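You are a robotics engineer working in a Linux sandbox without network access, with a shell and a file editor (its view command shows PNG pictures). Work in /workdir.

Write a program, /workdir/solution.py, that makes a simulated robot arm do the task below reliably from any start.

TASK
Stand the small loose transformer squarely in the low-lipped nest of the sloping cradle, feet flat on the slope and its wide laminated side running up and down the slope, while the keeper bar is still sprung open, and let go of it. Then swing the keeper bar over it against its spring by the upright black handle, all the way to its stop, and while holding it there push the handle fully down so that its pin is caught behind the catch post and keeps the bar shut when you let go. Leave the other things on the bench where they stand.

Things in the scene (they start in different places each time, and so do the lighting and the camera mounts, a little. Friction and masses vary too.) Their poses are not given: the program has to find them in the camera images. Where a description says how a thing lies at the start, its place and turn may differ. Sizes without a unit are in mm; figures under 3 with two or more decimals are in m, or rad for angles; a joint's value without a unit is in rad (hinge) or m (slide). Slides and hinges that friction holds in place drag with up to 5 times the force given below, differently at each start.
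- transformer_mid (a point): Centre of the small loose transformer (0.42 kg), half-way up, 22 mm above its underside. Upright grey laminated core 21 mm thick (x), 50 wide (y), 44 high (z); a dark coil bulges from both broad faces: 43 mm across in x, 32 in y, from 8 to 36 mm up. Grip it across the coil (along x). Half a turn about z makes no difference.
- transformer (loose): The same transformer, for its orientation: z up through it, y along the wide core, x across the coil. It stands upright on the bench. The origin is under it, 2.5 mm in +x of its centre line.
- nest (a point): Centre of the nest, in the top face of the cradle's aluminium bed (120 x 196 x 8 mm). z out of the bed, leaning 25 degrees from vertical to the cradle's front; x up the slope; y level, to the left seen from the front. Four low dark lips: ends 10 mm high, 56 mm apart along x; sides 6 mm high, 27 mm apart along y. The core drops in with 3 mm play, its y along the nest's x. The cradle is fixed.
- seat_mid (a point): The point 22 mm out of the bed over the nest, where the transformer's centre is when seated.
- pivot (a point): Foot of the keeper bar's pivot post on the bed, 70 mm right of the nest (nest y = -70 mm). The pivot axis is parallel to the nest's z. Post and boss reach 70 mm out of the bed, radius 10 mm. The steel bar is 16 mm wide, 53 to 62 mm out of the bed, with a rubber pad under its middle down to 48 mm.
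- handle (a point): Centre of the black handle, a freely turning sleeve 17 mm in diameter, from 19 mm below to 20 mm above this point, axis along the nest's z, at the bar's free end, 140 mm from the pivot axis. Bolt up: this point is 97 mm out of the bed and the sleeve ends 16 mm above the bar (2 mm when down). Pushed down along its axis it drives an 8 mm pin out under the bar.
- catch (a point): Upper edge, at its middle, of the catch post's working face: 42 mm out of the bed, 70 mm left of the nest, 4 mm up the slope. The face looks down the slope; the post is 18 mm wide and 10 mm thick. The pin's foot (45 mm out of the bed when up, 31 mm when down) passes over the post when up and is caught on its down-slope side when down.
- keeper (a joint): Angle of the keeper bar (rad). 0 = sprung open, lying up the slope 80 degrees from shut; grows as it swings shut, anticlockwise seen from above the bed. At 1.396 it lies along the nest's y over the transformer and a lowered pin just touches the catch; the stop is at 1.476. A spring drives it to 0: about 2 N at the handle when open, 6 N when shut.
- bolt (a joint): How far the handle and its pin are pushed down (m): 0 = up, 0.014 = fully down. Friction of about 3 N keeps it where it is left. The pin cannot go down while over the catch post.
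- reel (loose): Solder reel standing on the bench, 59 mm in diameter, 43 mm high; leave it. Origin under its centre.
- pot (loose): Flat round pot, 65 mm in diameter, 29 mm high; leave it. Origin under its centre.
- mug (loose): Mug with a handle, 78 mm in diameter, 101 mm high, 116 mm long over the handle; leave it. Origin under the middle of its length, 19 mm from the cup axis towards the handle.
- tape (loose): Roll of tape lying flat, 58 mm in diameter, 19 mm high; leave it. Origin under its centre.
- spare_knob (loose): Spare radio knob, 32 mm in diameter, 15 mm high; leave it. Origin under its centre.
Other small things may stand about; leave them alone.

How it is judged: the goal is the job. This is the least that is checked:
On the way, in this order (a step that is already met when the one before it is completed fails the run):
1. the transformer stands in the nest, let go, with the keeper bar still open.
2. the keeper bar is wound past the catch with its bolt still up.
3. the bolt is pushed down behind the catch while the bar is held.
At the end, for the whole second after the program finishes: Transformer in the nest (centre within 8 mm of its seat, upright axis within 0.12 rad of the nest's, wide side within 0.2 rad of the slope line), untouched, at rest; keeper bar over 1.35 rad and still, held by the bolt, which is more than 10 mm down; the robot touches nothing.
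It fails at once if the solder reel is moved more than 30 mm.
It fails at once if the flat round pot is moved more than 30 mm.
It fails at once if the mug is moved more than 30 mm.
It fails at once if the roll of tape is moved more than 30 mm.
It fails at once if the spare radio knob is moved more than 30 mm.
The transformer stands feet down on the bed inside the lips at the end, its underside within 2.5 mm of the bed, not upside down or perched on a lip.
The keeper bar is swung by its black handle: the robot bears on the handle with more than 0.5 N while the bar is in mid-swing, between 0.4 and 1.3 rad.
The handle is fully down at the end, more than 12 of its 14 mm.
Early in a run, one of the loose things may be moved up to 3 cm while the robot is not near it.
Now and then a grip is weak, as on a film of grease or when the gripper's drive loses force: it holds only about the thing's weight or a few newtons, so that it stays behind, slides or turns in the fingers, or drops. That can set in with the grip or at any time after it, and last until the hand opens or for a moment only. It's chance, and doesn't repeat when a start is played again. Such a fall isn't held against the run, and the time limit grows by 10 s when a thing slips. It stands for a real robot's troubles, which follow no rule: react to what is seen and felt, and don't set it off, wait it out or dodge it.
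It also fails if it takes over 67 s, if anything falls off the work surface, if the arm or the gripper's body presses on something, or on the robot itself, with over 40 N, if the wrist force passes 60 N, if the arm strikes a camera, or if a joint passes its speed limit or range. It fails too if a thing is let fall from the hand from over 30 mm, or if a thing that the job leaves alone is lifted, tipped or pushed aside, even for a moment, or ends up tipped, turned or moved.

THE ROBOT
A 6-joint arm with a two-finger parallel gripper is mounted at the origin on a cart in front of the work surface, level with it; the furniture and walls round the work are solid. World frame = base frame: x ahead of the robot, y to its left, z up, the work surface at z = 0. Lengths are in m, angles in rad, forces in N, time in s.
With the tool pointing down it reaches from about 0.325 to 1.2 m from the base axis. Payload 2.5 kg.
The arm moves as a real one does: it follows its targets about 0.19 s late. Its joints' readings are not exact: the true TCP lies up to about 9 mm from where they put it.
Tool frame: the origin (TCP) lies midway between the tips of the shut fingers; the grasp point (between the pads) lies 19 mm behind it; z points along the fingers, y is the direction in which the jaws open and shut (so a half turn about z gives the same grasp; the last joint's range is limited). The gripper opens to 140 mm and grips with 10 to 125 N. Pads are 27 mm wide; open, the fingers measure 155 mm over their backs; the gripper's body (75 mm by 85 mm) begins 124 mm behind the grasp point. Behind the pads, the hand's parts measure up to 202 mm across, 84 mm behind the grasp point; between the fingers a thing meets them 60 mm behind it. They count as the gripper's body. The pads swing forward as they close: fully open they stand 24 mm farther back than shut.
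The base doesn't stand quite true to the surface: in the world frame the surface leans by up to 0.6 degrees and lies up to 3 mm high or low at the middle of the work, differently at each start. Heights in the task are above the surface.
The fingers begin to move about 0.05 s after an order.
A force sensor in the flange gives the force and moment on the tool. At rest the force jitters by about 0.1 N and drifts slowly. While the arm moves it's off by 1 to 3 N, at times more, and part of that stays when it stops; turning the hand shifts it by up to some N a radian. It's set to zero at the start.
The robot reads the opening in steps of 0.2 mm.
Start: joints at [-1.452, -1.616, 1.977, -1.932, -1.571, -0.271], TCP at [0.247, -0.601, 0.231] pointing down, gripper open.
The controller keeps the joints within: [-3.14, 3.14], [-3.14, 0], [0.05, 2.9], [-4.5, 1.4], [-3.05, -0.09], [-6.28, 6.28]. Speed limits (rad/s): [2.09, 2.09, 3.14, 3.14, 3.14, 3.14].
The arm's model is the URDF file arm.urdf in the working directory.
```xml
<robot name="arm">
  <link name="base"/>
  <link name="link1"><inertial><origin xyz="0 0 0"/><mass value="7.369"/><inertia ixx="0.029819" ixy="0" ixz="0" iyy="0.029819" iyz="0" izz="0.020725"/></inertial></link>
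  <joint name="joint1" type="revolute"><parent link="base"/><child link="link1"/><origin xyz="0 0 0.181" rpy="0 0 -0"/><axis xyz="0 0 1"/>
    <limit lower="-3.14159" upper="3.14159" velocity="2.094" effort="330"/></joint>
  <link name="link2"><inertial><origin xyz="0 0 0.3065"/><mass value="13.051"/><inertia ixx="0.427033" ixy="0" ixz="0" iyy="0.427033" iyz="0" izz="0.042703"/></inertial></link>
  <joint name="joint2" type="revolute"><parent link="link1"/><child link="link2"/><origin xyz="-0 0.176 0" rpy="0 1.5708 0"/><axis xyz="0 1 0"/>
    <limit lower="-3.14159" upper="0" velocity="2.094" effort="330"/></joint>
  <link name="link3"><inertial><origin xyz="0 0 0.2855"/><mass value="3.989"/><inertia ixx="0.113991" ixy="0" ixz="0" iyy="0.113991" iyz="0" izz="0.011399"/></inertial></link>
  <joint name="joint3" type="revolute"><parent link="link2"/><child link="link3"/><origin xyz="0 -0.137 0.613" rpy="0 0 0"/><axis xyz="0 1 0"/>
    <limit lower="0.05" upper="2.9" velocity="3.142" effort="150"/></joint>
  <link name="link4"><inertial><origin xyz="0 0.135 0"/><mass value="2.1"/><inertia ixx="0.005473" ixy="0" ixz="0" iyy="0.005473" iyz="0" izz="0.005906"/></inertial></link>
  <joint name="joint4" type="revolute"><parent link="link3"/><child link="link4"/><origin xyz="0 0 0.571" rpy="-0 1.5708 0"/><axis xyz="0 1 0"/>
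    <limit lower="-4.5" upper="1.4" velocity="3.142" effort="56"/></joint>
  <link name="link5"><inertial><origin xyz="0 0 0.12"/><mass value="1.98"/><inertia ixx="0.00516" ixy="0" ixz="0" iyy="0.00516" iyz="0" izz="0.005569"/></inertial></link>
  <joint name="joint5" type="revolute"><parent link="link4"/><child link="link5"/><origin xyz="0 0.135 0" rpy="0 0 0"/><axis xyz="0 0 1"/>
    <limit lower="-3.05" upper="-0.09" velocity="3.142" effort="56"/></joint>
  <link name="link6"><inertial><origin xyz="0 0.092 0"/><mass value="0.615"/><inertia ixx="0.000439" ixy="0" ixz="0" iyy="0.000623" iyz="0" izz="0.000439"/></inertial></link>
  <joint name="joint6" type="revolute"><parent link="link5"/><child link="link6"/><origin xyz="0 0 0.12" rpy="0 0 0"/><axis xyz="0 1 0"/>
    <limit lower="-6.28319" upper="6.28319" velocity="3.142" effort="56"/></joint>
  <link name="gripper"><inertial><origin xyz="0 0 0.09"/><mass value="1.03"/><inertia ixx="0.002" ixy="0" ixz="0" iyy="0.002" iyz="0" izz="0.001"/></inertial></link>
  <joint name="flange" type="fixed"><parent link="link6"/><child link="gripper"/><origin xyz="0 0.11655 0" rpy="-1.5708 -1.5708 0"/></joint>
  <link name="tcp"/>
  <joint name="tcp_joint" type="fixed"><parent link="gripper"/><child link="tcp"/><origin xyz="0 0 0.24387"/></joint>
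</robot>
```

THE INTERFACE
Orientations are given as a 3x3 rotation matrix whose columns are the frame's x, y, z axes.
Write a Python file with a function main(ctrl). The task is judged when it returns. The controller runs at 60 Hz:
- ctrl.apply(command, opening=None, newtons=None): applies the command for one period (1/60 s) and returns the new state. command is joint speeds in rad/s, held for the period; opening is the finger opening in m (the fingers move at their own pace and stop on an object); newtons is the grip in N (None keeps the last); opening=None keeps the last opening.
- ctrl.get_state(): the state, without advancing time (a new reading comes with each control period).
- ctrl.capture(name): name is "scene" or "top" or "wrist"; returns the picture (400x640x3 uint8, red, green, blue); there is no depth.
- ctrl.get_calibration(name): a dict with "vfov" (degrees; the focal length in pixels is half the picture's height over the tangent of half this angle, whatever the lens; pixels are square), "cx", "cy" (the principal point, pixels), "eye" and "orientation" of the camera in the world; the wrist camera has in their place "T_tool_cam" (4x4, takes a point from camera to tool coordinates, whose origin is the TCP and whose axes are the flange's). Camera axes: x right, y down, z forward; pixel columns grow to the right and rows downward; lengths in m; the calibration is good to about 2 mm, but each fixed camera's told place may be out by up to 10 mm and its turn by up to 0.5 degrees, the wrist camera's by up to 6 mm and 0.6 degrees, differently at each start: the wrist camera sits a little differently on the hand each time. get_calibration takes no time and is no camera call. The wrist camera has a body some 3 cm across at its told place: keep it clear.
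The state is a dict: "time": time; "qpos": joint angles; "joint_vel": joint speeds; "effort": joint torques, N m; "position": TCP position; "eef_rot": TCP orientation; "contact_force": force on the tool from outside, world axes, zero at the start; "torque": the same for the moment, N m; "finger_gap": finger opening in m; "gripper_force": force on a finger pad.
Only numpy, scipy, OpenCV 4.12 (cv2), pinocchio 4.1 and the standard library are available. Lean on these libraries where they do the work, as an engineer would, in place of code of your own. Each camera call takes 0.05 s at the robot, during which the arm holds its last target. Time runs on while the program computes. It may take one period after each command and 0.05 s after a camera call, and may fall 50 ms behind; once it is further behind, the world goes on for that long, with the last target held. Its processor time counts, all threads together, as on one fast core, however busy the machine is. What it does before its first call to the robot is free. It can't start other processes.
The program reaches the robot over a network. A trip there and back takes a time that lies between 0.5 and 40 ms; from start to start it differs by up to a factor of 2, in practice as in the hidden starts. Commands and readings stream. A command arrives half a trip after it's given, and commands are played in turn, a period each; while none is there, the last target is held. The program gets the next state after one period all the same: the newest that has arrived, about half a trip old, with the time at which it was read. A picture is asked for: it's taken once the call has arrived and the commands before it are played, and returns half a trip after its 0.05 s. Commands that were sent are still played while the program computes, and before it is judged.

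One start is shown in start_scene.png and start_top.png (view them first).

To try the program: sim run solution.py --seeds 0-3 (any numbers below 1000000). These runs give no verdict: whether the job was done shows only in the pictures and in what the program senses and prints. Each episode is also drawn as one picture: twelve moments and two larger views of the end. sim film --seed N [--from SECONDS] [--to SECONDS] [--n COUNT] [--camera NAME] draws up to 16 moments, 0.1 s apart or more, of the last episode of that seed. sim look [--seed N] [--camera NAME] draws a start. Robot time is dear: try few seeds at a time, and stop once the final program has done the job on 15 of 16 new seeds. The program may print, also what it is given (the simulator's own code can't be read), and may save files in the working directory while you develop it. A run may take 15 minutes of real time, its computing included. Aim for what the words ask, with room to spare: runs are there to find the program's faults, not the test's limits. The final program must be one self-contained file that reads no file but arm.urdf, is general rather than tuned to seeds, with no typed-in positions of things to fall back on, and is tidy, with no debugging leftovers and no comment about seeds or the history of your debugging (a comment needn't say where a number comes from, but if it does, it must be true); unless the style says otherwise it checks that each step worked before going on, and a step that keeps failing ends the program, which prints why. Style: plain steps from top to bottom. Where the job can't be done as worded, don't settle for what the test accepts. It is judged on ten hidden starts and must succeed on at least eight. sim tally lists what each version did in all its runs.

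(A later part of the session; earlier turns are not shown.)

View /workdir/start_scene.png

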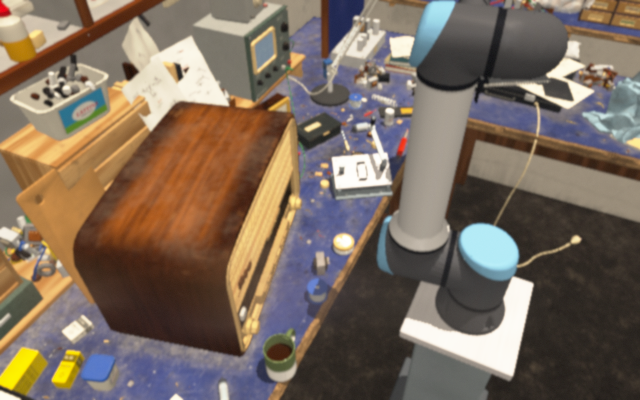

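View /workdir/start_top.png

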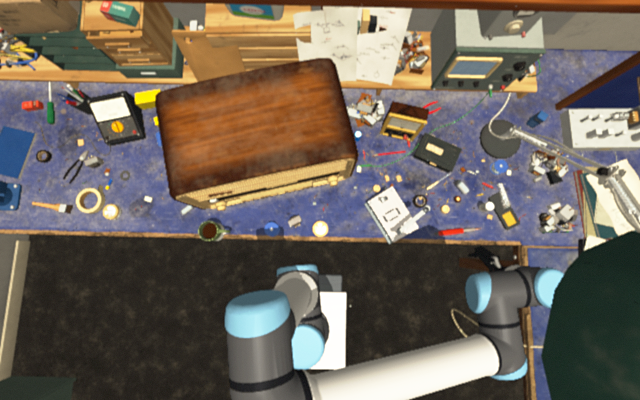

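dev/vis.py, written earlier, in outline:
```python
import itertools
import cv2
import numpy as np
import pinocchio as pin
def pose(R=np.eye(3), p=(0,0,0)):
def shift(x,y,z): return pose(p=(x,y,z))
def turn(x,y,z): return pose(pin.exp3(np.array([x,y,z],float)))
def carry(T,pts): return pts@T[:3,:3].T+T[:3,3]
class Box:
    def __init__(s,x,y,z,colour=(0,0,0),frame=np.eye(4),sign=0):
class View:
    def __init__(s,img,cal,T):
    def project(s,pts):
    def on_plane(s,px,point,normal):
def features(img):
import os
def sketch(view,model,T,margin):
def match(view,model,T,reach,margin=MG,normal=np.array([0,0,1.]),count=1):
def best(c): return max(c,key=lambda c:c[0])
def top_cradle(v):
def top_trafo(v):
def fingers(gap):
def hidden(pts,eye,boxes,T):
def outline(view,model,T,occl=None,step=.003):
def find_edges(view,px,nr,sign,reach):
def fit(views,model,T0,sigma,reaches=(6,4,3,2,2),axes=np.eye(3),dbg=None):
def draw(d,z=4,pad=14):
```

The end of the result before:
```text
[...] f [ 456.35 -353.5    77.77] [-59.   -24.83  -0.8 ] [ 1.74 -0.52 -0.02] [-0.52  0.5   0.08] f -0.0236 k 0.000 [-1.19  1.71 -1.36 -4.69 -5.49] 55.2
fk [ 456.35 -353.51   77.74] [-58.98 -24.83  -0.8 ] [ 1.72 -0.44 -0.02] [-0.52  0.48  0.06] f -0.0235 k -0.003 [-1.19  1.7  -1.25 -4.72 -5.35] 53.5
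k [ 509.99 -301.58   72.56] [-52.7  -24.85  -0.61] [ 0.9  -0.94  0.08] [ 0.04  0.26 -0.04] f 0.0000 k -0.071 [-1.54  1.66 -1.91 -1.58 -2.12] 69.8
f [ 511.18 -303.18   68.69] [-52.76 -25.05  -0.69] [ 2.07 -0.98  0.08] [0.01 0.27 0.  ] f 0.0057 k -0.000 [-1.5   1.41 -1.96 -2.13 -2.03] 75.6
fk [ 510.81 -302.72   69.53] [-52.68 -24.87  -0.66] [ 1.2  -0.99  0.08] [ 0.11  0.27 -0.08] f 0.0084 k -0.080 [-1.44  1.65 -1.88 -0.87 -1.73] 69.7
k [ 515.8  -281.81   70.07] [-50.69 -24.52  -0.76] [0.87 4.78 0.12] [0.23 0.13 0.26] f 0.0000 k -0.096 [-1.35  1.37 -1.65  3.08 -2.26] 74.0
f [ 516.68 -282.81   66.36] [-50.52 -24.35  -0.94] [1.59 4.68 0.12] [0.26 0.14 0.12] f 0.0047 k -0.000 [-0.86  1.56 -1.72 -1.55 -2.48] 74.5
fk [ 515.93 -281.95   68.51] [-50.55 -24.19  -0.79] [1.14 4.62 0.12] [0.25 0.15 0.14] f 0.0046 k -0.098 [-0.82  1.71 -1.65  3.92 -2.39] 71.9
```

```bash
cd /workdir; cat > dev/sfm.py <<'E'
import sys;sys.path.insert(0,'dev')
from vis import *
import pickle,glob
from scipy.optimize import least_squares
np.set_printoptions(precision=2,suppress=True,linewidth=200)
sift=cv2.SIFT_create(contrastThreshold=.015)
for f in sorted(glob.glob('data/p2_*')):
    sh,cal,N,X,top,tc=pickle.load(open(f,'rb'))
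    sh=sh[:5];f0=200/np.tan(np.radians(cal['vfov']/2));c0=np.array([cal['cx'],cal['cy']])
    K=[]
    for im,s in sh:
        g=cv2.cvtColor(im,cv2.COLOR_RGB2GRAY);m=cv2.erode((cv2.blur(g,(5,5))>50).astype(np.uint8),np.ones((11,11)))
        K.append(sift.detectAndCompute(g,m))
    tools=[pose(s['eef_rot'],s['position']) for _,s in sh];Ms=[]
    for i in range(5):
        for j in range(i):
            m=[a for a,b in cv2.BFMatcher().knnMatch(K[i][1],K[j][1],k=2) if a.distance<.65*b.distance]
            if m:Ms.append((i,j,np.array([K[i][0][a.queryIdx].pt for a in m])-.25,np.array([K[j][0][a.trainIdx].pt for a in m])-.25))
    def res(x,mode):
        E=shift(x[0],x[1],0)@cal['T_tool_cam']@turn(*x[2:5]);o=[]
        def ray(i,p):
            d=(p-c0-x[7:9]*1e3)/(f0*(1+x[5]));n=d
            for _ in range(4):n=d/(1+x[6]*(n*n).sum(1,keepdims=True))
            T=tools[i]@E;return T[:3,3],np.c_[n,np.ones(len(n))]@T[:3,:3].T
        for i,j,a,b in Ms:
            (oa,ra),(ob,rb)=ray(i,a),ray(j,b);t=oa-ob;na=np.cross(t,ra);nb=np.cross(t,rb)
            o.append(f0*(na*rb).sum(1)/np.sqrt((na*na).sum(1)+(nb*nb).sum(1)))
        return np.concatenate(o+[x[7:9]*1e5])
    x=np.zeros(9)
    for s in (3,1,.4): r=least_squares(res,x,loss='cauchy',f_scale=s,x_scale=.01,args=(0,));x=r.x
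    sd=np.sqrt(np.diag(inv(r.jac.T@r.jac)))*.3
    print(len(r.fun),x[:2]*1e3,np.degrees(x[2:5]),'f %.4f+-%.4f k %.3f+-%.3f'%(x[5],sd[5],x[6],sd[6]),np.median(abs(r.fun)))
E
python dev/sfm.py
```

```text
1405 [-0.75  0.36] [0.45 0.2  0.03] f 0.0064+-0.0015 k 0.008+-0.003 0.21743545962803218
1354 [3.11 4.09] [-0.14  0.33  0.18] f 0.0057+-0.0013 k 0.008+-0.003 0.22702707477013107
1383 [ 4.75 -0.23] [-0.29  0.42 -0.11] f 0.0118+-0.0019 k 0.022+-0.004 0.23532603954358033
970 [ 3.68 -0.68] [0.01 0.23 0.08] f 0.0136+-0.0019 k 0.017+-0.004 0.2200121006149387
1166 [3.11 5.14] [0.26 0.07 0.25] f 0.0150+-0.0019 k 0.020+-0.004 0.23791678605089078
```

```bash
cd /workdir; cat > dev/fing.py <<'E'
import sys;sys.path.insert(0,'dev')
from vis import *
import vis,pickle,glob
np.set_printoptions(precision=2,suppress=True,linewidth=200)
ref=[([-.75,.36],[.45,.2,.03]),([3.11,4.09],[-.14,.33,.18]),([4.75,-.23],[-.29,.42,-.11]),([3.68,-.68],[.01,.23,.08]),([3.11,5.14],[.26,.07,.25])]
vis.fingers=lambda g:[]
ims=[]
for f,(p,r) in zip(sorted(glob.glob('data/p2_*')),ref):
    sh,cal,N,X,top,tc=pickle.load(open(f,'rb'))
    for im,s in (sh[1],sh[4]):
        v=View(im,cal,shift(p[0]*MM,p[1]*MM,0)@cal['T_tool_cam']@turn(*np.radians(r)));v.tool=np.eye(4);v.gap=s['finger_gap'];g=v.gap/2/MM
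        tips=[Box((-13.5,13.5),sorted((k*g,k*(g+7.5))),(-20,-3.3),sign=-1) for k in (-1,1)]
        d=[];T,q=fit([v],tips,np.eye(4),[.01,.01,.01,1e-4,1e-4,.01],reaches=(12,8,4,2,2),dbg=d);print(T[:3,3]*1e3,np.degrees(pin.log3(T[:3,:3])),q)
        ims.append(draw(d[0],5,10))
sheet(ims,1900)
E
python dev/fing.py
```

View /workdir/data/m.png

```text
[ 1.06 -0.   -4.5 ] [ 0.   -0.    0.05] 0.625
[ 1.29 -0.02 -4.38] [ 0.   -0.   -0.03] 0.65
[ 1.22  0.   -3.84] [ 0.   -0.    0.01] 0.7
[ 1.37 -0.02 -4.49] [ 0.   -0.   -0.08] 0.65
[ 1.85 -0.07 -1.21] [ 0.   -0.   -0.13] 0.7
[ 2.09 -0.05 -1.61] [ 0.    0.   -0.11] 0.65
[ 1.61  0.11 -3.49] [-0.    0.    0.09] 0.65
[ 1.71  0.1  -3.64] [ 0.    0.   -0.02] 0.65
[ 1.77 -0.02 -3.4 ] [ 0.   -0.    0.07] 0.65
[ 2.21 -0.03 -3.51] [ 0.   -0.    0.04] 0.65
```

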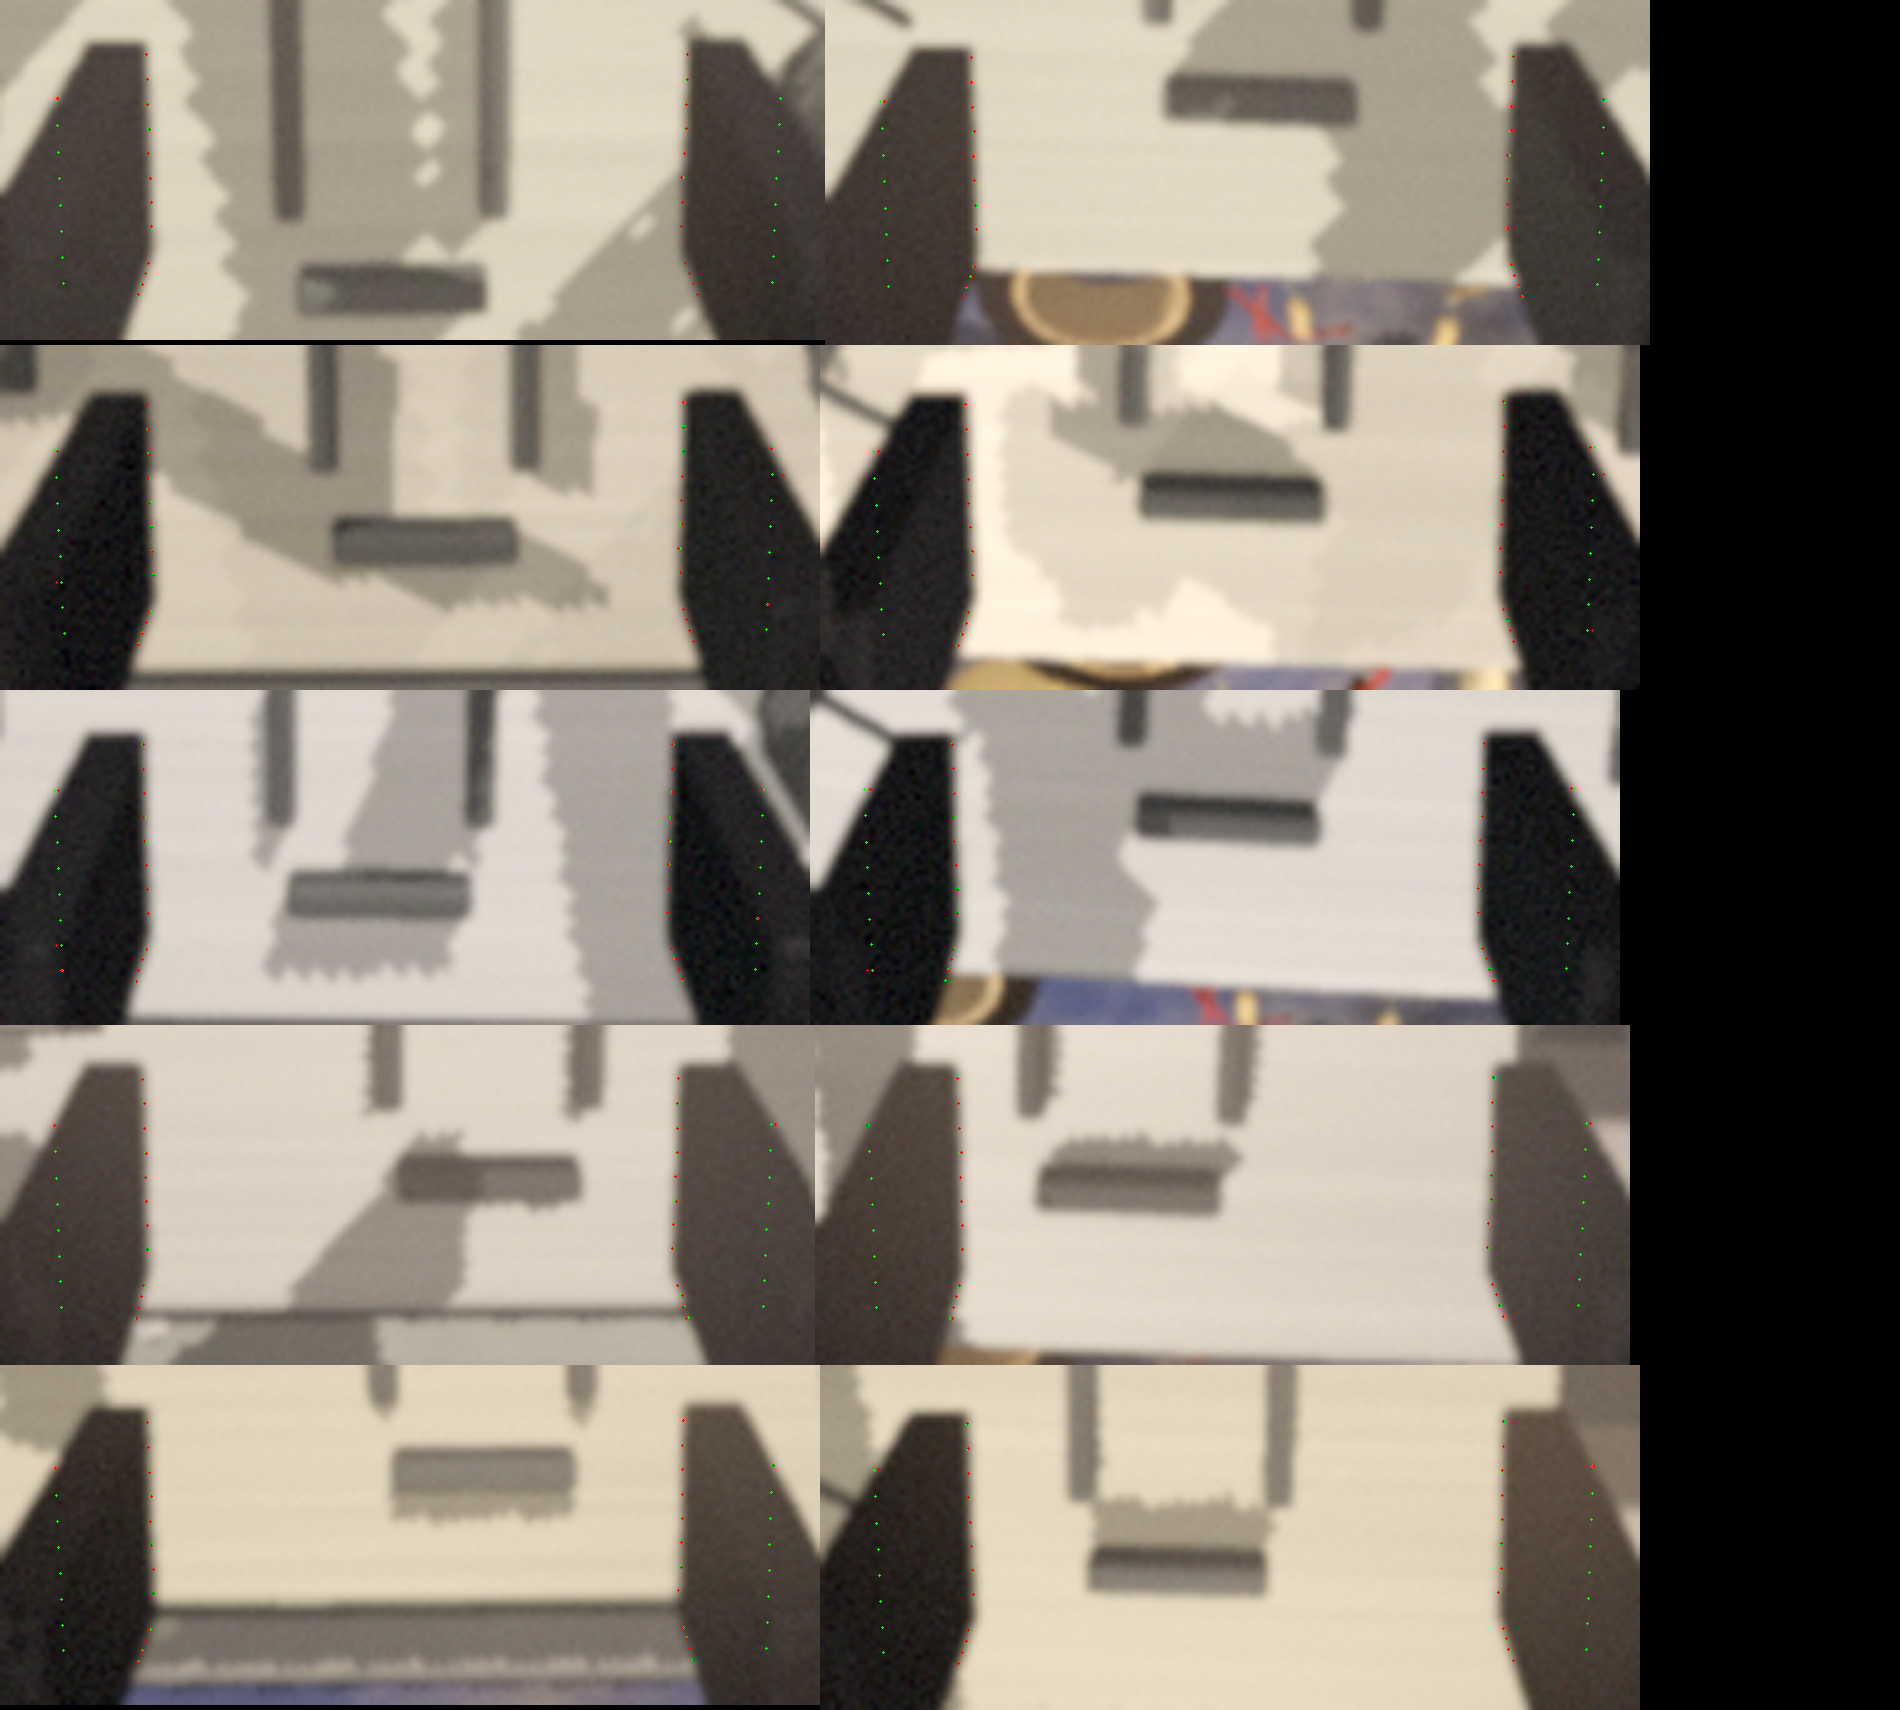

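```bash
cd /workdir; cat > dev/t4.py <<'E'
import sys;sys.path.insert(0,'dev')
from vis import *
import vis,pickle,time
np.set_printoptions(precision=2,suppress=True,linewidth=200)
log,sh,cal=pickle.load(open('data/p1.pkl','rb'))
V=[]
for im,s in sh:
    tool=pose(s['eef_rot'],s['position']);v=View(im,cal,tool@cal['T_tool_cam']);v.tool=tool;v.gap=s['finger_gap'];V.append(v)
from scipy.spatial.transform import Rotation as Rot
show=lambda T:(T[:3,3]*1e3,Rot.from_matrix(T[:3,:3]).as_euler('ZYX',degrees=True))
ims=[]
for v in V[5:9]:
    t=time.time();d=[]
    c=sorted([match(v,TRAFO,shift(.45,.16,.022)@turn(0,0,a),.045,margin=8)[0] for a in np.radians(np.arange(0,180,10))],key=lambda c:-c[0]);s,T=c[0];print([round(a[0],2) for a in c])
    t1=time.time();T,q=fit([v],TRAFO,T,[.02,.02,.02,.01,.01,.3],reaches=(8,6,5,4,3,2),dbg=d);print(s,q,*show(T),t1-t,time.time()-t1);ims.append(draw(d[0],6))
T,q=fit(V[5:7],TRAFO,T,[.02,.02,.02,.01,.01,.3],dbg=d);print(q,*show(T))
sheet(ims+[draw(x,6) for x in d],1900)
E
python dev/t4.py
```

View /workdir/data/m.png

```text
[0.37, 0.37, 0.22, 0.19, 0.18, 0.18, 0.17, 0.16, 0.15, 0.15, 0.15, 0.15, 0.14, 0.14, 0.13, 0.13, 0.13, 0.13]
0.37456583976745605 0.49230769230769234 [444.21 141.    45.8 ] [6.25 0.19 0.01] 0.1084599494934082 0.017591476440429688
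[0.28, 0.27, 0.21, 0.18, 0.16, 0.16, 0.16, 0.16, 0.15, 0.14, 0.13, 0.13, 0.13, 0.13, 0.12, 0.12, 0.12, 0.11]
0.27781960368156433 0.53125 [444.01 141.18  39.82] [7.12 0.18 0.03] 0.13489246368408203 0.014050960540771484
[0.29, 0.27, 0.19, 0.17, 0.17, 0.17, 0.17, 0.16, 0.15, 0.14, 0.13, 0.13, 0.12, 0.12, 0.12, 0.11, 0.11, 0.1]
0.28514960408210754 0.47058823529411764 [443.33 140.86  40.88] [9.07 0.21 0.08] 0.13379216194152832 0.017206907272338867
[0.32, 0.27, 0.17, 0.17, 0.16, 0.16, 0.16, 0.15, 0.14, 0.14, 0.13, 0.12, 0.12, 0.12, 0.11, 0.11, 0.11, 0.09]
0.317310094833374 0.58 [442.92 143.28  21.57] [ 7.69 -0.1   0.01] 0.14099526405334473 0.014362335205078125
0.46923076923076923 [443.22 143.27  21.46] [ 7.6  -0.21 -0.03]
```

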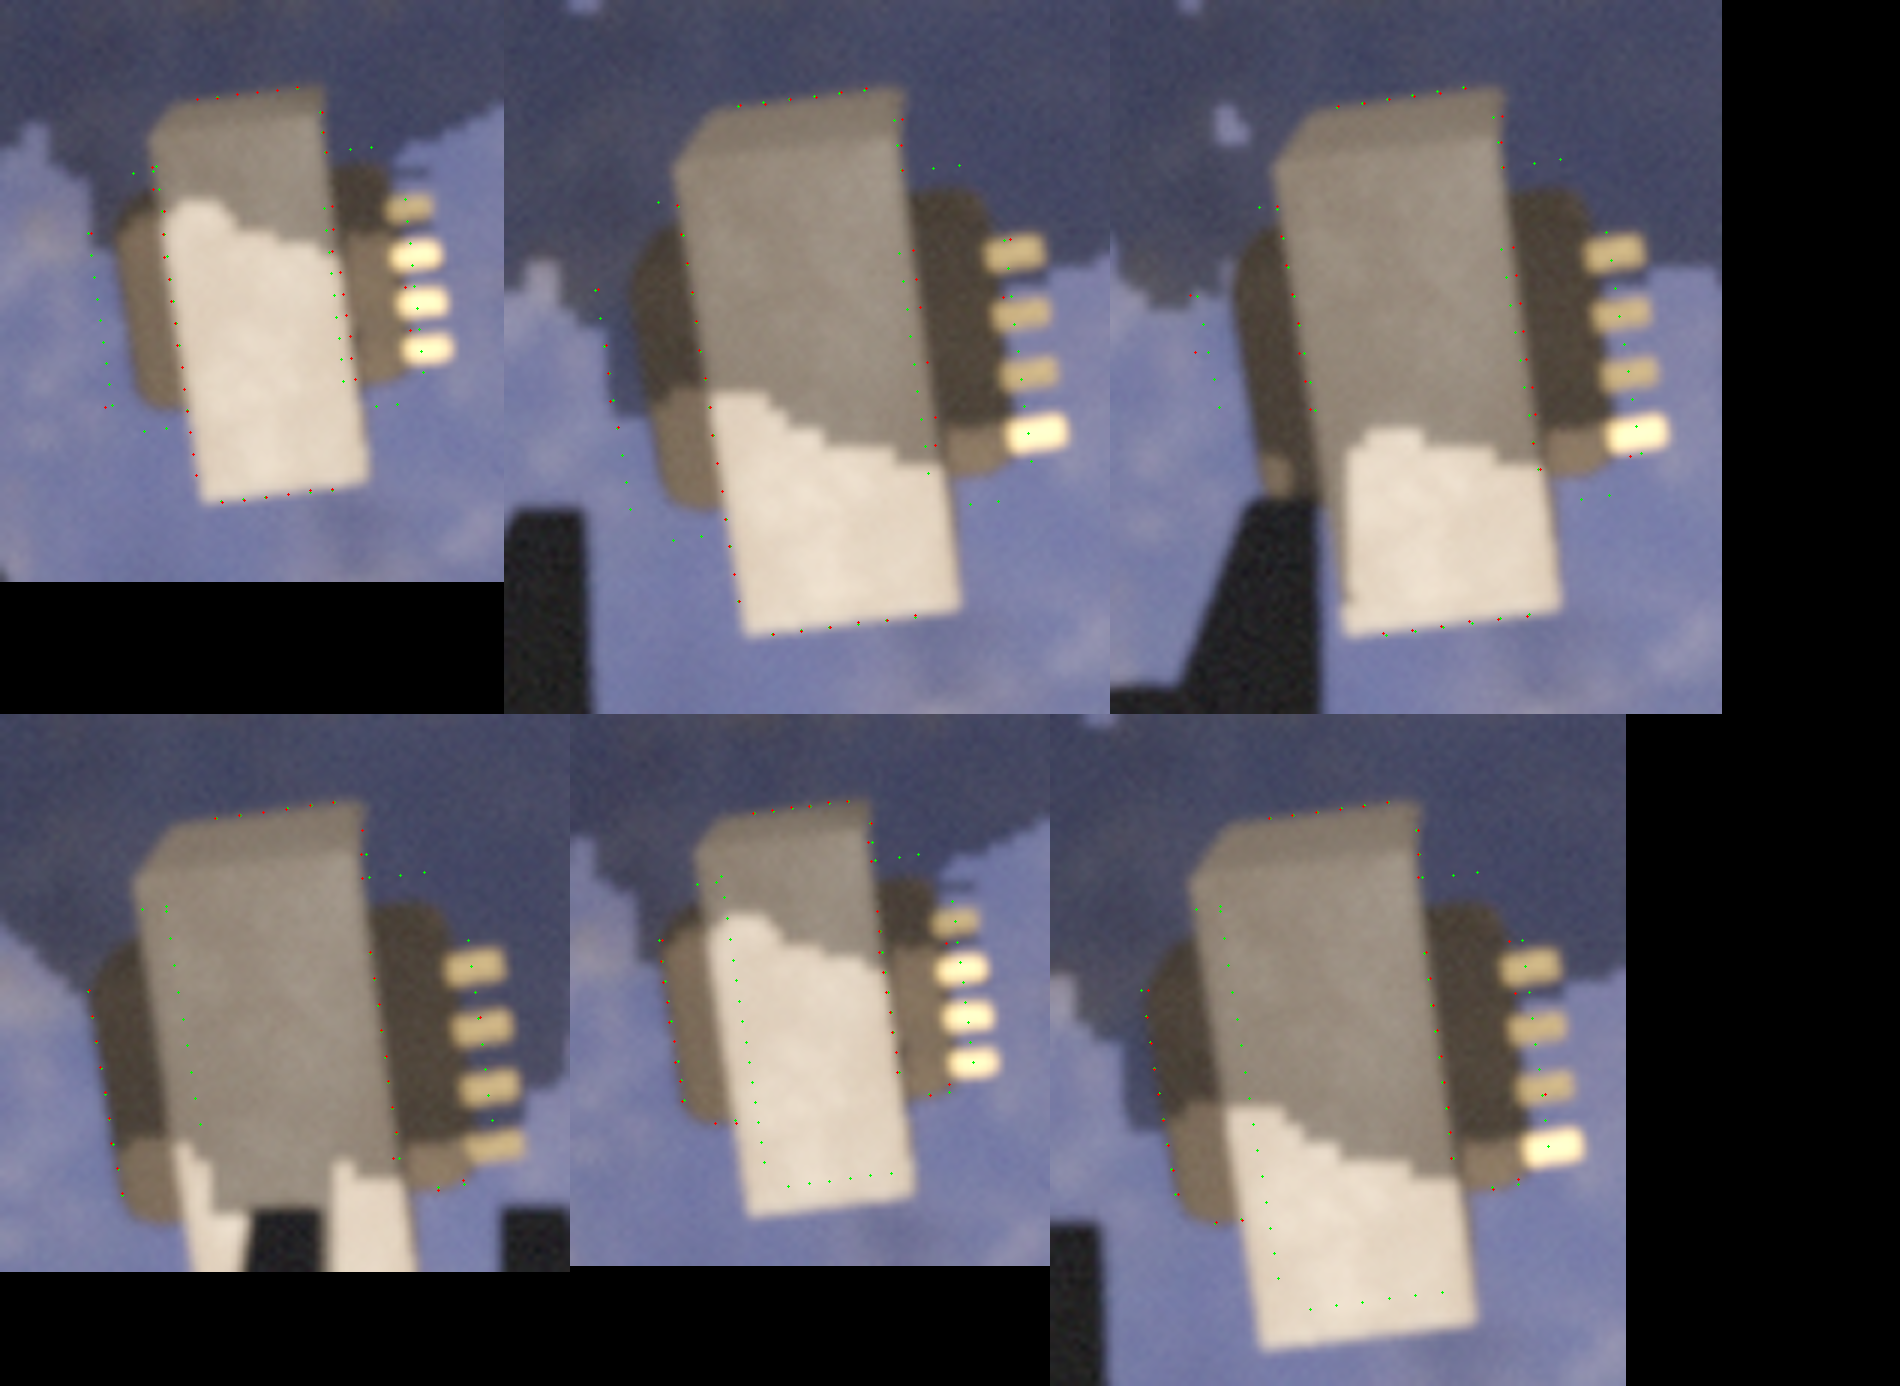

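```bash
cd /workdir; cat > dev/base.py <<'E'
"""Stand the transformer in the cradle's nest, then shut and bolt the keeper bar.

Poses are 4x4 matrices, lengths are in m unless a name or comment says mm.
The top camera gives rough places. The wrist camera, its mount corrected from the
fingertips, gives fine ones by fitting box models to the edges in its pictures.
"""
import itertools

import cv2
import numpy as np
import pinocchio as pin
from numpy.linalg import inv, norm
from scipy.interpolate import CubicSpline

cv2.setNumThreads(1)

MM = 1e-3
DT = 1 / 60
UP = np.array([0.0, 0.0, 1.0])


class Failure(Exception):
    """A step that cannot be made to work; the message says why."""


# ---------------------------------------------------------------- geometry

def pose(rotation, position):
    T = np.eye(4)
    T[:3, :3], T[:3, 3] = rotation, position
    return T


def shift(x, y, z):
    return pose(np.eye(3), (x, y, z))


def turn(x, y, z):
    return pose(pin.exp3(np.array([x, y, z], float)), (0, 0, 0))


def apply(T, points):
    return points @ T[:3, :3].T + T[:3, 3]


def rotvec(T):
    return pin.log3(T[:3, :3].copy())


FACING = turn(np.pi, 0, 0)      # the tool pointing down a frame's z, camera on its +x side
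HALF_TURN = turn(0, 0, np.pi)
SIGNS = np.array(list(itertools.product((-1.0, 1.0), repeat=3)))


class Box:
    """A part of a model, its x, y, z extents in mm.

    `edge` tells how its outline looks: +1 brighter than what lies around it,
    -1 darker, 0 either, None not used in fits.
    """

    def __init__(self, x, y, z, colour=(0, 0, 0), edge=None, frame=np.eye(4)):
        low, high = np.sort(np.array([x, y, z], float)).T * MM
        self.frame = frame @ shift(*(low + high) / 2)
        self.half = (high - low) / 2
        self.colour = np.array(colour, float)
        self.edge = edge

    def corners(self, T):
        return apply(T @ self.frame, SIGNS * self.half)

    def rim(self, eye):
        """Runs of points along the edges that form the outline seen from `eye`."""
        eye = apply(inv(self.frame), eye)
        for along in range(3):
            i, j = (along + 1) % 3, (along + 2) % 3
            count = int(min(2 * self.half[along] / (1.5 * MM) - 1, 14 + self.half[along] * 400))
            for si, sj in itertools.product((-1, 1), repeat=2):
                if count > 1 and (si * eye[i] > self.half[i]) != (sj * eye[j] > self.half[j]):
                    run = np.empty((count, 3))
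                    run[:, along] = np.linspace(-1, 1, count) * (self.half[along] - 1.5 * MM)
                    run[:, i], run[:, j] = si * self.half[i], sj * self.half[j]
                    yield apply(self.frame, run)


class Post(Box):
    """A round upright part. Only the rim of its top is used in fits."""

    def __init__(self, x, radius, z, colour, edge, frame):
        super().__init__((x - radius, x + radius), (-radius, radius), z, colour, edge, frame)

    def rim(self, eye):
        a = np.linspace(0, 2 * np.pi, 24, endpoint=False)
        yield apply(self.frame, np.c_[np.cos(a), np.sin(a), np.ones(24)] * self.half)


# ---------------------------------------------------------------- the things

BENCH_COLOUR = (105, 108, 160)
SLOPE = np.radians(25)
NEST_HEIGHT = 0.065             # above the bench, as a first guess for the top camera
ARM = 0.140                     # pivot to handle
HANDLE_HEIGHT = 0.097
CAUGHT, STOP = 1.396, 1.476     # keeper angles
BOLT_TRAVEL = 0.014


def bar_frame(angle):
    """The keeper bar in the nest's frame: origin at the pivot's foot, x towards the handle."""
    return shift(0, -0.070, 0) @ turn(0, 0, np.pi / 2 - CAUGHT + angle)


def keeper_model(angle, bolt=0.0):
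    bar, drop = bar_frame(angle), bolt / MM
    return [Box((12, 126), (-8, 8), (61.5, 62), (205, 205, 205), 0, bar),
            Post(0, 8.5, (0, 70), (110, 110, 110), -1, bar),
            Post(140, 8.5, (78 - drop, 117 - drop), (70, 70, 70), 0, bar),
            Post(140, 3.3, (117 - drop, 118 - drop), (180, 180, 180), 1, bar)]


LIP_COLOUR = (90, 90, 90)
BED = [Box((-63, 58), (-95, 95), (-60, -52), (150, 158, 152), frame=turn(0, SLOPE, 0)),
       Box((-56.6, 62.6), (-97.4, 97.4), (-0.5, 0), (235, 232, 228), 1),
       Box((4, 14), (61, 79), (0, 42), (140, 140, 140)),
       *[Box((28 * s, 32 * s), (-15, 15), (0, 10), LIP_COLOUR, -1) for s in (-1, 1)],
       *[Box((-20, 20), (13.5 * s, 17.5 * s), (0, 6), LIP_COLOUR, -1) for s in (-1, 1)]]
CRADLE = BED + keeper_model(0)

# The transformer about its centre, with x along the wide core and y across the coil,
# so that its axes match the nest's when it is seated.
TRANSFORMER = [Box((-25, 25), (-10.5, 10.5), (-22, 22), (195, 180, 168), 0),
               *[Box((-16, 16), (10.5 * s, 21.5 * s), (-14, 14), (85, 75, 65), 0) for s in (-1, 1)]]
SEAT = shift(0, 0, 0.022)


def tip_setback(gap):
    """How far the fingertips stand behind the TCP, in mm: 0 shut, 24 fully open."""
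    return 100 - np.sqrt(100 ** 2 - (gap / MM / 2 - 5) ** 2)


def fingertip_model(gap):
    half, tip = gap / MM / 2, -tip_setback(gap)
    return [Box((-13.5, 13.5), (half * s, (half + 7) * s), (tip - 12, tip), edge=-1) for s in (-1, 1)]


def hand_model(gap):
    """Generous boxes round the fingers and their links, for what they hide."""
    half = gap / MM / 2
    return [box for s in (-1, 1) for box in (
        Box((-15, 15), ((half - 1.2) * s, (half + 14) * s), (-75, 3 - tip_setback(gap))),
        Box((-22, 22), ((half - 4) * s, (half + 65) * s), (-150, -60)))]


# ---------------------------------------------------------------- vision

def features(image):
    """Local contrast in whiteness and in blueness, which change little with the light."""
    rgb = np.log(image.astype(np.float32) + 30)
    both = np.dstack([rgb.min(2), 1.3 * np.clip(rgb[..., 0] - rgb[..., 2], -0.3, 0.08)])
    return both - cv2.blur(both, (19, 19))


class View:
    """A picture, the camera's pose, and the parts of the hand that are in the way."""

    PAD = 200

    def __init__(self, image, calibration, camera, tool=np.eye(4), hand=()):
        self.image, self.camera, self.tool, self.hand = image, camera, tool, hand
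        self.eye = camera[:3, 3]
        self.focal = image.shape[0] / 2 / np.tan(np.radians(calibration["vfov"] / 2))
        self.centre = np.array([calibration["cx"], calibration["cy"]])
        self.from_world = inv(camera)
        self.smooth = cv2.GaussianBlur(image.astype(np.float32), (0, 0), 0.7)
        self.padded = None

    def project(self, points):
        local = apply(self.from_world, points)
        return self.centre + self.focal * local[..., :2] / local[..., 2:]

    def on_plane(self, pixel, point, normal):
        ray = self.camera[:3, :3] @ np.append((pixel - self.centre) / self.focal, 1)
        return self.eye + ray * ((point - self.eye) @ normal) / (ray @ normal)

    def sketch(self, model, T, margin=4, fine=3):
        """Paint the model on a bench-coloured ground; also gives the top left pixel."""
        corners = np.array([box.corners(T) for box in model])
        pixels = self.project(corners)
        low = np.floor(pixels.min((0, 1))).astype(int) - margin
        size = np.ceil(pixels.max((0, 1))).astype(int) + margin - low
        canvas = np.empty((size[1] * fine, size[0] * fine, 3), np.uint8)
        cv2.rectangle(canvas, (0, 0), tuple(size * fine), BENCH_COLOUR, -1)
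        for i in np.argsort(-norm(corners - self.eye, axis=2).max(1)):
            frame = T @ model[i].frame
            eye = apply(inv(frame), self.eye)
            for axis in np.flatnonzero(abs(eye) > model[i].half):
                side = np.sign(eye[axis])
                face = (pixels[i][SIGNS[:, axis] == side][[0, 1, 3, 2]] - low + 0.5) * fine - 0.5
                colour = model[i].colour * (0.7 + 0.3 * side * frame[2, axis])
                cv2.fillConvexPoly(canvas, np.round(face * 16).astype(np.int32), tuple(colour), shift=4)
        canvas = cv2.resize(canvas, tuple(size), interpolation=cv2.INTER_AREA)
        return cv2.GaussianBlur(canvas, (0, 0), 0.8), low

    def search(self, model, guesses, reach, normal=UP, peaks=1):
        """Slide each guessed pose by up to `reach` in the plane across `normal`.

        Gives (likeness, pose) pairs, the best first.
        """
        if self.padded is None:
            seen = features(self.image)
            for box in self.hand:
                hull = cv2.convexHull(self.project(box.corners(self.tool)).astype(np.int32))
                cv2.fillConvexPoly(seen, hull, (0, 0))
            self.padded = np.pad(seen, ((self.PAD,) * 2, (self.PAD,) * 2, (0, 0)))
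        found = []
        for T in guesses:
            drawing, low = self.sketch(model, T)
            low = low + self.PAD
            span = np.ceil(np.multiply(reach, self.focal / norm(T[:3, 3] - self.eye))).astype(int)
            a, b = np.maximum(low - span, 0), low + drawing.shape[1::-1] + span
            scores = cv2.matchTemplate(self.padded[a[1]:b[1], a[0]:b[0]], features(drawing), cv2.TM_CCOEFF_NORMED)
            for _ in range(peaks):
                _, score, _, at = cv2.minMaxLoc(scores)
                cv2.circle(scores, at, 8, -1, -1)
                place = self.on_plane(self.project(T[:3, 3]) + a + at - low, T[:3, 3], normal)
                found.append((score, pose(T[:3, :3], place)))
        return sorted(found, key=lambda pair: -pair[0])

    def hidden(self, points, boxes, T):
        result = np.zeros(len(points), bool)
        for box in boxes:
            to_box = inv(T @ box.frame)
            eye = apply(to_box, self.eye)
            rays = apply(to_box, points) - eye + 1e-12
            a, b = [(side * (box.half - 0.2 * MM) - eye) / rays for side in (-1, 1)]
            result |= np.minimum(a, b).max(1) < np.minimum(np.maximum(a, b).min(1), 1)
        return result

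    def outline(self, model, T):
        """The model's visible outline: points, outward directions in the picture, edge kinds."""
        parts = []
        for box in model:
            if box.edge is None:
                continue
            middle = self.project(apply(T, box.frame[:3, 3]))
            for run in box.rim(apply(inv(T), self.eye)):
                pixels = self.project(apply(T, run))
                across = np.gradient(pixels, axis=0)[:, ::-1] * (1, -1)
                length = norm(across, axis=1, keepdims=True)
                if length.mean() > 0.55:
                    across *= np.sign(((pixels - middle) * across).sum(1, keepdims=True)) / length
                    parts.append((run, across, np.full(len(run), box.edge)))
        points, across, kind = map(np.concatenate, zip(*parts))
        world = apply(T, points)
        pixels = self.project(world)
        seen = (pixels > 8).all(1) & (pixels < np.array(self.image.shape[1::-1]) - 8).all(1)
        seen &= ~self.hidden(world, model, T) & ~self.hidden(world, self.hand, self.tool)
        return points[seen], across[seen], kind[seen]

    def edges(self, model, T, reach):
        """Pair the outline's points with picture edges up to `reach` pixels away."""
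        points, across, kind = self.outline(model, T)
        if not len(points):
            return points, across, across, kind
        pixels = self.project(apply(T, points))
        steps = np.arange(-reach - 1.5, reach + 1.6, 0.5)
        where = (pixels[:, None] + steps[:, None] * across[:, None]).astype(np.float32)
        profile = cv2.remap(self.smooth, where, None, cv2.INTER_LINEAR)
        change = profile[:, :-4] - profile[:, 4:]
        grey = change.mean(2)
        strength = np.where(kind[:, None] == 0, np.hypot(grey, 1.5 * (change[..., 0] - change[..., 2])),
                            grey * kind[:, None])
        before, here, after, steps = strength[:, :-2], strength[:, 1:-1], strength[:, 2:], steps[3:-3]
        peak = (here >= before) & (here > after) & (here > 6)
        best = (peak * np.sqrt(abs(here)) * np.exp(-(steps / reach) ** 2)).argmax(1)
        a, b, c, found = [m[np.arange(len(best)), best] for m in (before, here, after, peak)]
        offset = steps[best] + found * 0.25 * (a - c) / np.minimum(a - 2 * b + c, -1e-6)
        return points, across, pixels + offset[:, None] * across, found * np.minimum(b / 25, 1)


def fit(views, model, guess, spread, reaches=(7, 5, 4, 3, 2)):
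    """Move the model until its outline lies on the pictures' edges.

    `spread` is how far the guess may be out along and about its own axes.
    Gives the pose and the share of the outline that found an edge.
    """
    def placed(x):
        return guess @ shift(*x[:3]) @ turn(*x[3:])

    def misfit(x):
        T = placed(x)
        return np.concatenate([((view.project(apply(T, points)) - edge) * across).sum(1)
                               for view, (points, across, edge, _) in zip(views, pairs)])

    x, prior = np.zeros(6), 1 / np.square(spread)
    for reach in reaches:
        pairs = [view.edges(model, placed(x), reach) for view in views]
        trust = np.concatenate([pair[3] for pair in pairs])
        error = misfit(x)
        jacobian = np.array([(misfit(x + 1e-5 * e) - error) / 1e-5 for e in np.eye(6)]).T
        step = np.zeros(6)
        for scale in reach * np.array([1, 0.5, 0.4, 0.4]):
            weighted = jacobian.T * trust / (1 + ((error + jacobian @ step) / scale) ** 2) ** 2
            step = -np.linalg.solve(weighted @ jacobian + np.diag(prior), weighted @ error + prior * x)
        x = x + step
    return placed(x), np.sum((abs(misfit(x)) < 1) & (trust > 0)) / max(len(trust), 30)


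# ---------------------------------------------------------------- the robot

class Robot:
    """Streams the tool along paths, and takes pictures."""

    def __init__(self, ctrl):
        self.model = pin.buildModelFromUrdf("arm.urdf")
        self.data = self.model.createData()
        self.tcp = self.model.getFrameId("tcp")
        self.ctrl = ctrl
        self.state = ctrl.get_state()
        self.q = np.array(self.state["qpos"])
        self.lens = ctrl.get_calibration("wrist")
        self.mount = np.array(self.lens["T_tool_cam"])

    @property
    def tool(self):
        return pose(self.state["eef_rot"], self.state["position"])

    @property
    def target(self):
        return self.forward(self.q).homogeneous

    @property
    def gap(self):
        return self.state["finger_gap"]

    @property
    def force(self):
        return np.array(self.state["contact_force"])

    def forward(self, q):
        pin.framesForwardKinematics(self.model, self.data, q)
        return self.data.oMf[self.tcp].copy()

    def solve(self, T, q):
        goal = pin.SE3(T)
        for _ in range(25):
            error = pin.log6(self.forward(q).actInv(goal)).vector
            if abs(error).max() < 1e-6:
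                if (q > self.model.lowerPositionLimit).all() and (q < self.model.upperPositionLimit).all():
                    return q
                break
            q = q + np.linalg.solve(pin.computeFrameJacobian(self.model, self.data, q, self.tcp, pin.LOCAL), error)
        raise Failure(f"the arm cannot reach {T[:3, 3].round(3)}")

    def step(self, q):
        speed = (q - self.q) / DT
        speed /= max(1, (abs(speed) / (0.85 * self.model.velocityLimit)).max())
        self.q = self.q + speed * DT
        self.state = self.ctrl.apply(speed)

    def track(self, T):
        self.step(self.solve(T, self.q))

    def wait(self, seconds):
        """Hold the target; gives the mean force meanwhile."""
        forces = []
        for _ in range(round(seconds / DT)):
            self.step(self.q)
            forces.append(self.force)
        return np.mean(forces, axis=0)

    def settle(self):
        for _ in range(45):
            self.step(self.q)
            if abs(self.state["qpos"] - self.q).max() < 6e-4:
                break

    def move(self, goal, speed=0.3, stop=None):
        """Go straight to `goal` at a mean `speed`. Gives False if `stop()` cut the move short."""
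        start = self.target
        spin, way = rotvec(inv(start) @ goal), goal[:3, 3] - start[:3, 3]
        shares = np.linspace(0, 1, 16)
        knots = [self.q]
        for share in shares[1:]:
            knots.append(self.solve(shift(*way * share) @ start @ turn(*spin * share), knots[-1]))
        path = CubicSpline(shares, knots)
        fastest = (abs(path(shares, 1)) / self.model.velocityLimit).max()
        seconds = max(norm(way) / speed, 2.5 * fastest, np.sqrt(norm(way) / 0.2), np.sqrt(norm(spin) / 2), 0.2)
        before = self.force
        for u in np.linspace(0, 1, round(seconds / DT) + 1)[1:]:
            self.step(path(u ** 3 * (10 - 15 * u + 6 * u * u)))
            if stop and stop():
                return False
            if norm(self.force - before) > 35 and norm(self.force) > 35:
                self.move_back()
                raise Failure("the hand ran into something")
        return True

    def move_back(self):
        """Bring the target back to where the arm is, which lags behind it."""
        for q in np.linspace(self.q, self.state["qpos"], 4)[1:]:
            self.step(q)

    def jaws(self, opening, newtons=None, wait=True):
        self.state = self.ctrl.apply(np.zeros(6), opening=opening, newtons=newtons)
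        gaps = []
        while wait and len(gaps) < 90 and (len(gaps) < 14 or np.ptp(gaps[-6:]) > 0.3 * MM):
            self.step(self.q)
            gaps.append(self.gap)

    def look(self):
        self.settle()
        image = self.ctrl.capture("wrist")
        self.step(self.q)
        return self.wrist_view(image, self.tool, self.gap)

    def wrist_view(self, image, tool, gap):
        return View(image, self.lens, tool @ self.mount, tool, hand_model(gap))

    def look_from_top(self):
        lens = self.ctrl.get_calibration("top")
        return View(self.ctrl.capture("top"), lens, pose(lens["orientation"], lens["eye"]))


# ---------------------------------------------------------------- finding things

WORK_CENTRE = (0.55, 0.0)       # the part of the bench that is searched: its middle,
WORK_REACH = (0.65, 0.22)       # and half its size across and along the top picture
OPENING = 0.064


def degrees(*bounds):
    return np.radians(np.arange(*bounds))


def spot_cradle(top):
    def standing(x, y, yaw):
        return shift(x, y, NEST_HEIGHT) @ turn(0, 0, yaw) @ turn(0, -SLOPE, 0)

    _, rough = top.search(CRADLE, [standing(*WORK_CENTRE, yaw) for yaw in degrees(0, 360, 8)], WORK_REACH)[0]
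    yaw = np.arctan2(rough[1, 0], rough[0, 0])
    guesses = [standing(*rough[:2, 3], yaw + flip + extra) for flip in (0, np.pi) for extra in degrees(-21, 22, 3)]
    return top.search(CRADLE, guesses, 0.03)[0]


def spot_transformer(top):
    """Places where the transformer may be, the likeliest first."""
    def standing(x, y):
        return [shift(x, y, 0) @ SEAT @ turn(0, 0, yaw) for yaw in degrees(0, 180, 15)]

    places = []
    for _, T in top.search(TRANSFORMER, standing(*WORK_CENTRE), WORK_REACH, peaks=4):
        if all(norm(T[:2, 3] - place) > 0.04 for place in places):
            places.append(T[:2, 3])
    return sorted([top.search(TRANSFORMER, standing(*place), 0.012)[0] for place in places[:5]], key=lambda pair: -pair[0])


def survey_cradle(robot):
    """Gives the nest's pose, and corrects the wrist camera's mount on the way."""
    likeness, nest = spot_cradle(robot.look_from_top())
    if likeness < 0.35:
        raise Failure("the top camera does not show the cradle")
    robot.jaws(OPENING, wait=False)
    robot.move(nest @ shift(0.025, 0, 0.18) @ FACING)
    far = robot.look()
    _, nest = far.search(CRADLE, [nest @ turn(0, 0, a) for a in degrees(-4, 5, 4)], 0.035, nest[:3, 2])[0]
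    nest, share0 = fit([far], CRADLE, nest, [0.02] * 3 + [0.002, 0.002, 0.1], (10, 8, 6, 4, 3))

    robot.move(nest @ shift(0.015, 0, 0.085) @ FACING)
    near = robot.look()
    fingers = View(near.image, robot.lens, robot.mount)
    error, share1 = fit([fingers], fingertip_model(robot.gap), np.eye(4), [0.006] * 3 + [1e-4, 1e-4, 0.003], (16, 12, 8, 4, 2, 2))
    if share1 < 0.35 or norm(error[:3, 3]) > 0.014:
        raise Failure("the fingertips are not where the wrist camera should see them")
    robot.mount = inv(error) @ robot.mount
    nest = near.tool @ inv(error) @ inv(near.tool) @ nest
    views = [robot.wrist_view(view.image, view.tool, robot.gap) for view in (far, near)]
    nest, share = fit(views, CRADLE, nest, [0.01] * 3 + [0.004, 0.004, 0.05])
    print('cradle',likeness,share0,share1,share,error[:3,3]*1e3,nest[:3,3]*1e3)
    if share < 0.5:
        raise Failure("the cradle's outline does not fit the wrist pictures")
    return nest
E
cat > dev/rec.py <<'E'
import pickle,time,traceback
class Rec:
    def __init__(s,c): s.c=c;s.log=[];s.shots=[];s.cal={n:c.get_calibration(n) for n in('wrist','top','scene')}
    def apply(s,v,**k):
        st=s.c.apply(v,**k);s.log.append((v,k,st));return st
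    def get_state(s): return s.c.get_state()
    def get_calibration(s,n): return s.c.get_calibration(n)
    def capture(s,n):
        im=s.c.capture(n);s.shots.append((n,im,s.c.get_state(),len(s.log)));return im
_main=main
def main(ctrl):
    r=Rec(ctrl)
    try: _main(r)
    except Exception: traceback.print_exc()
    pickle.dump((r.log,r.shots,r.cal,globals().get('KEEP')),open('/workdir/data/last.pkl','wb'))
E
cat > dev/p3.py <<'E'
KEEP={}
def main(ctrl):
    r=Robot(ctrl);c=spot_transformer(r.look_from_top());nest=survey_cradle(r);KEEP['mount']=r.mount;KEEP['nest']=nest
    p=c[0][1][:3,3];print(c[0])
    r.move(nest@shift(0,0,.16)@FACING)
    B=shift(*p)@turn(0,0,-np.pi/2)
    r.move(B@shift(0,0,.13)@FACING);v=r.look()
    _,X=v.search(TRANSFORMER,[B@turn(0,0,a) for a in degrees(-90,90,10)],.05)[0]
    X,q=fit([v],TRANSFORMER,X,[.02,.02,.0001,.001,.001,.3]);print(X,q);KEEP['X']=X
    for G in (shift(0,0,.06),turn(0,.55,0)@shift(0,0,.07),turn(0,-.6,0)@shift(0,0,.08),turn(0,0,-.7)@turn(0,.4,0)@shift(0,0,.1),turn(0,0,-1.5)@turn(0,.25,0)@shift(0,0,.11),shift(0,0,.06)):
        r.move(X@G@FACING);r.look()
    r.move(X@shift(0,0,-.008)@FACING,.1);r.look();r.jaws(0,50);print(r.state);r.look()
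    r.move(X@shift(0,0,.02)@FACING,.1);r.look();print(r.state)
    r.move(X@shift(0,0,.07)@FACING,.1)
    r.move(nest@shift(0,0,.08)@FACING);r.look();print(r.state)
    r.move(nest@shift(0,0,.035)@FACING);r.look();print(r.state)
E
cat dev/base.py dev/p3.py dev/rec.py > dev/run.py
python - <<'E'
import sys;sys.path.insert(0,'dev')
from base import *
import pickle,glob,time
for f in sorted(glob.glob('data/p2_*')):
    sh,cal,N,X,top,tc=pickle.load(open(f,'rb'))
    v=View(top,tc,pose(tc['orientation'],tc['eye']));t=time.time();s,N=spot_cradle(v);c=spot_transformer(v);print(s,N[:3,3],c[0][0],c[0][1][:3,3],c[1][0],time.time()-t)
    im,st=sh[1];e,q=fit([View(im,cal,cal['T_tool_cam'])],fingertip_model(st['finger_gap']),np.eye(4),[0.006] * 3 + [1e-4, 1e-4, 0.003], (16, 12, 8, 4, 2, 2));print(e[:3,3]*1e3,q)
E
```

```text
0.5638261437416077 [ 0.4692834  -0.37123777  0.065     ] 0.6206777691841125 [0.43743874 0.16046263 0.022     ] 0.48235687613487244 0.562213659286499
[-1.59923149 -1.15587414 -4.78646742] 0.5555555555555556
0.6339026689529419 [ 0.46033228 -0.38913335  0.065     ] 0.7822394967079163 [0.41426346 0.16702526 0.022     ] 0.580854058265686 0.5865936279296875
[-3.00289124 -5.35188405 -3.72941678] 0.5462962962962963
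0.5572157502174377 [ 0.45756781 -0.36291641  0.065     ] 0.7591147422790527 [0.44264404 0.013897   0.022     ] 0.5346803069114685 0.6401975154876709
[-3.42982323 -1.63321433 -0.74595118] 0.5462962962962963
0.5961650013923645 [ 0.5192173  -0.29606301  0.065     ] 0.7377806901931763 [0.44462883 0.20863999 0.022     ] 0.5211798548698425 0.6563923358917236
[-3.36418945 -0.11829324 -3.184162  ] 0.6203703703703703
0.5457729697227478 [ 0.51624673 -0.27103217  0.065     ] 0.8000994920730591 [0.45033508 0.05522974 0.022     ] 0.5764167308807373 0.5567378997802734
[-3.58090774 -5.33292522 -3.51707266] 0.6388888888888888
```

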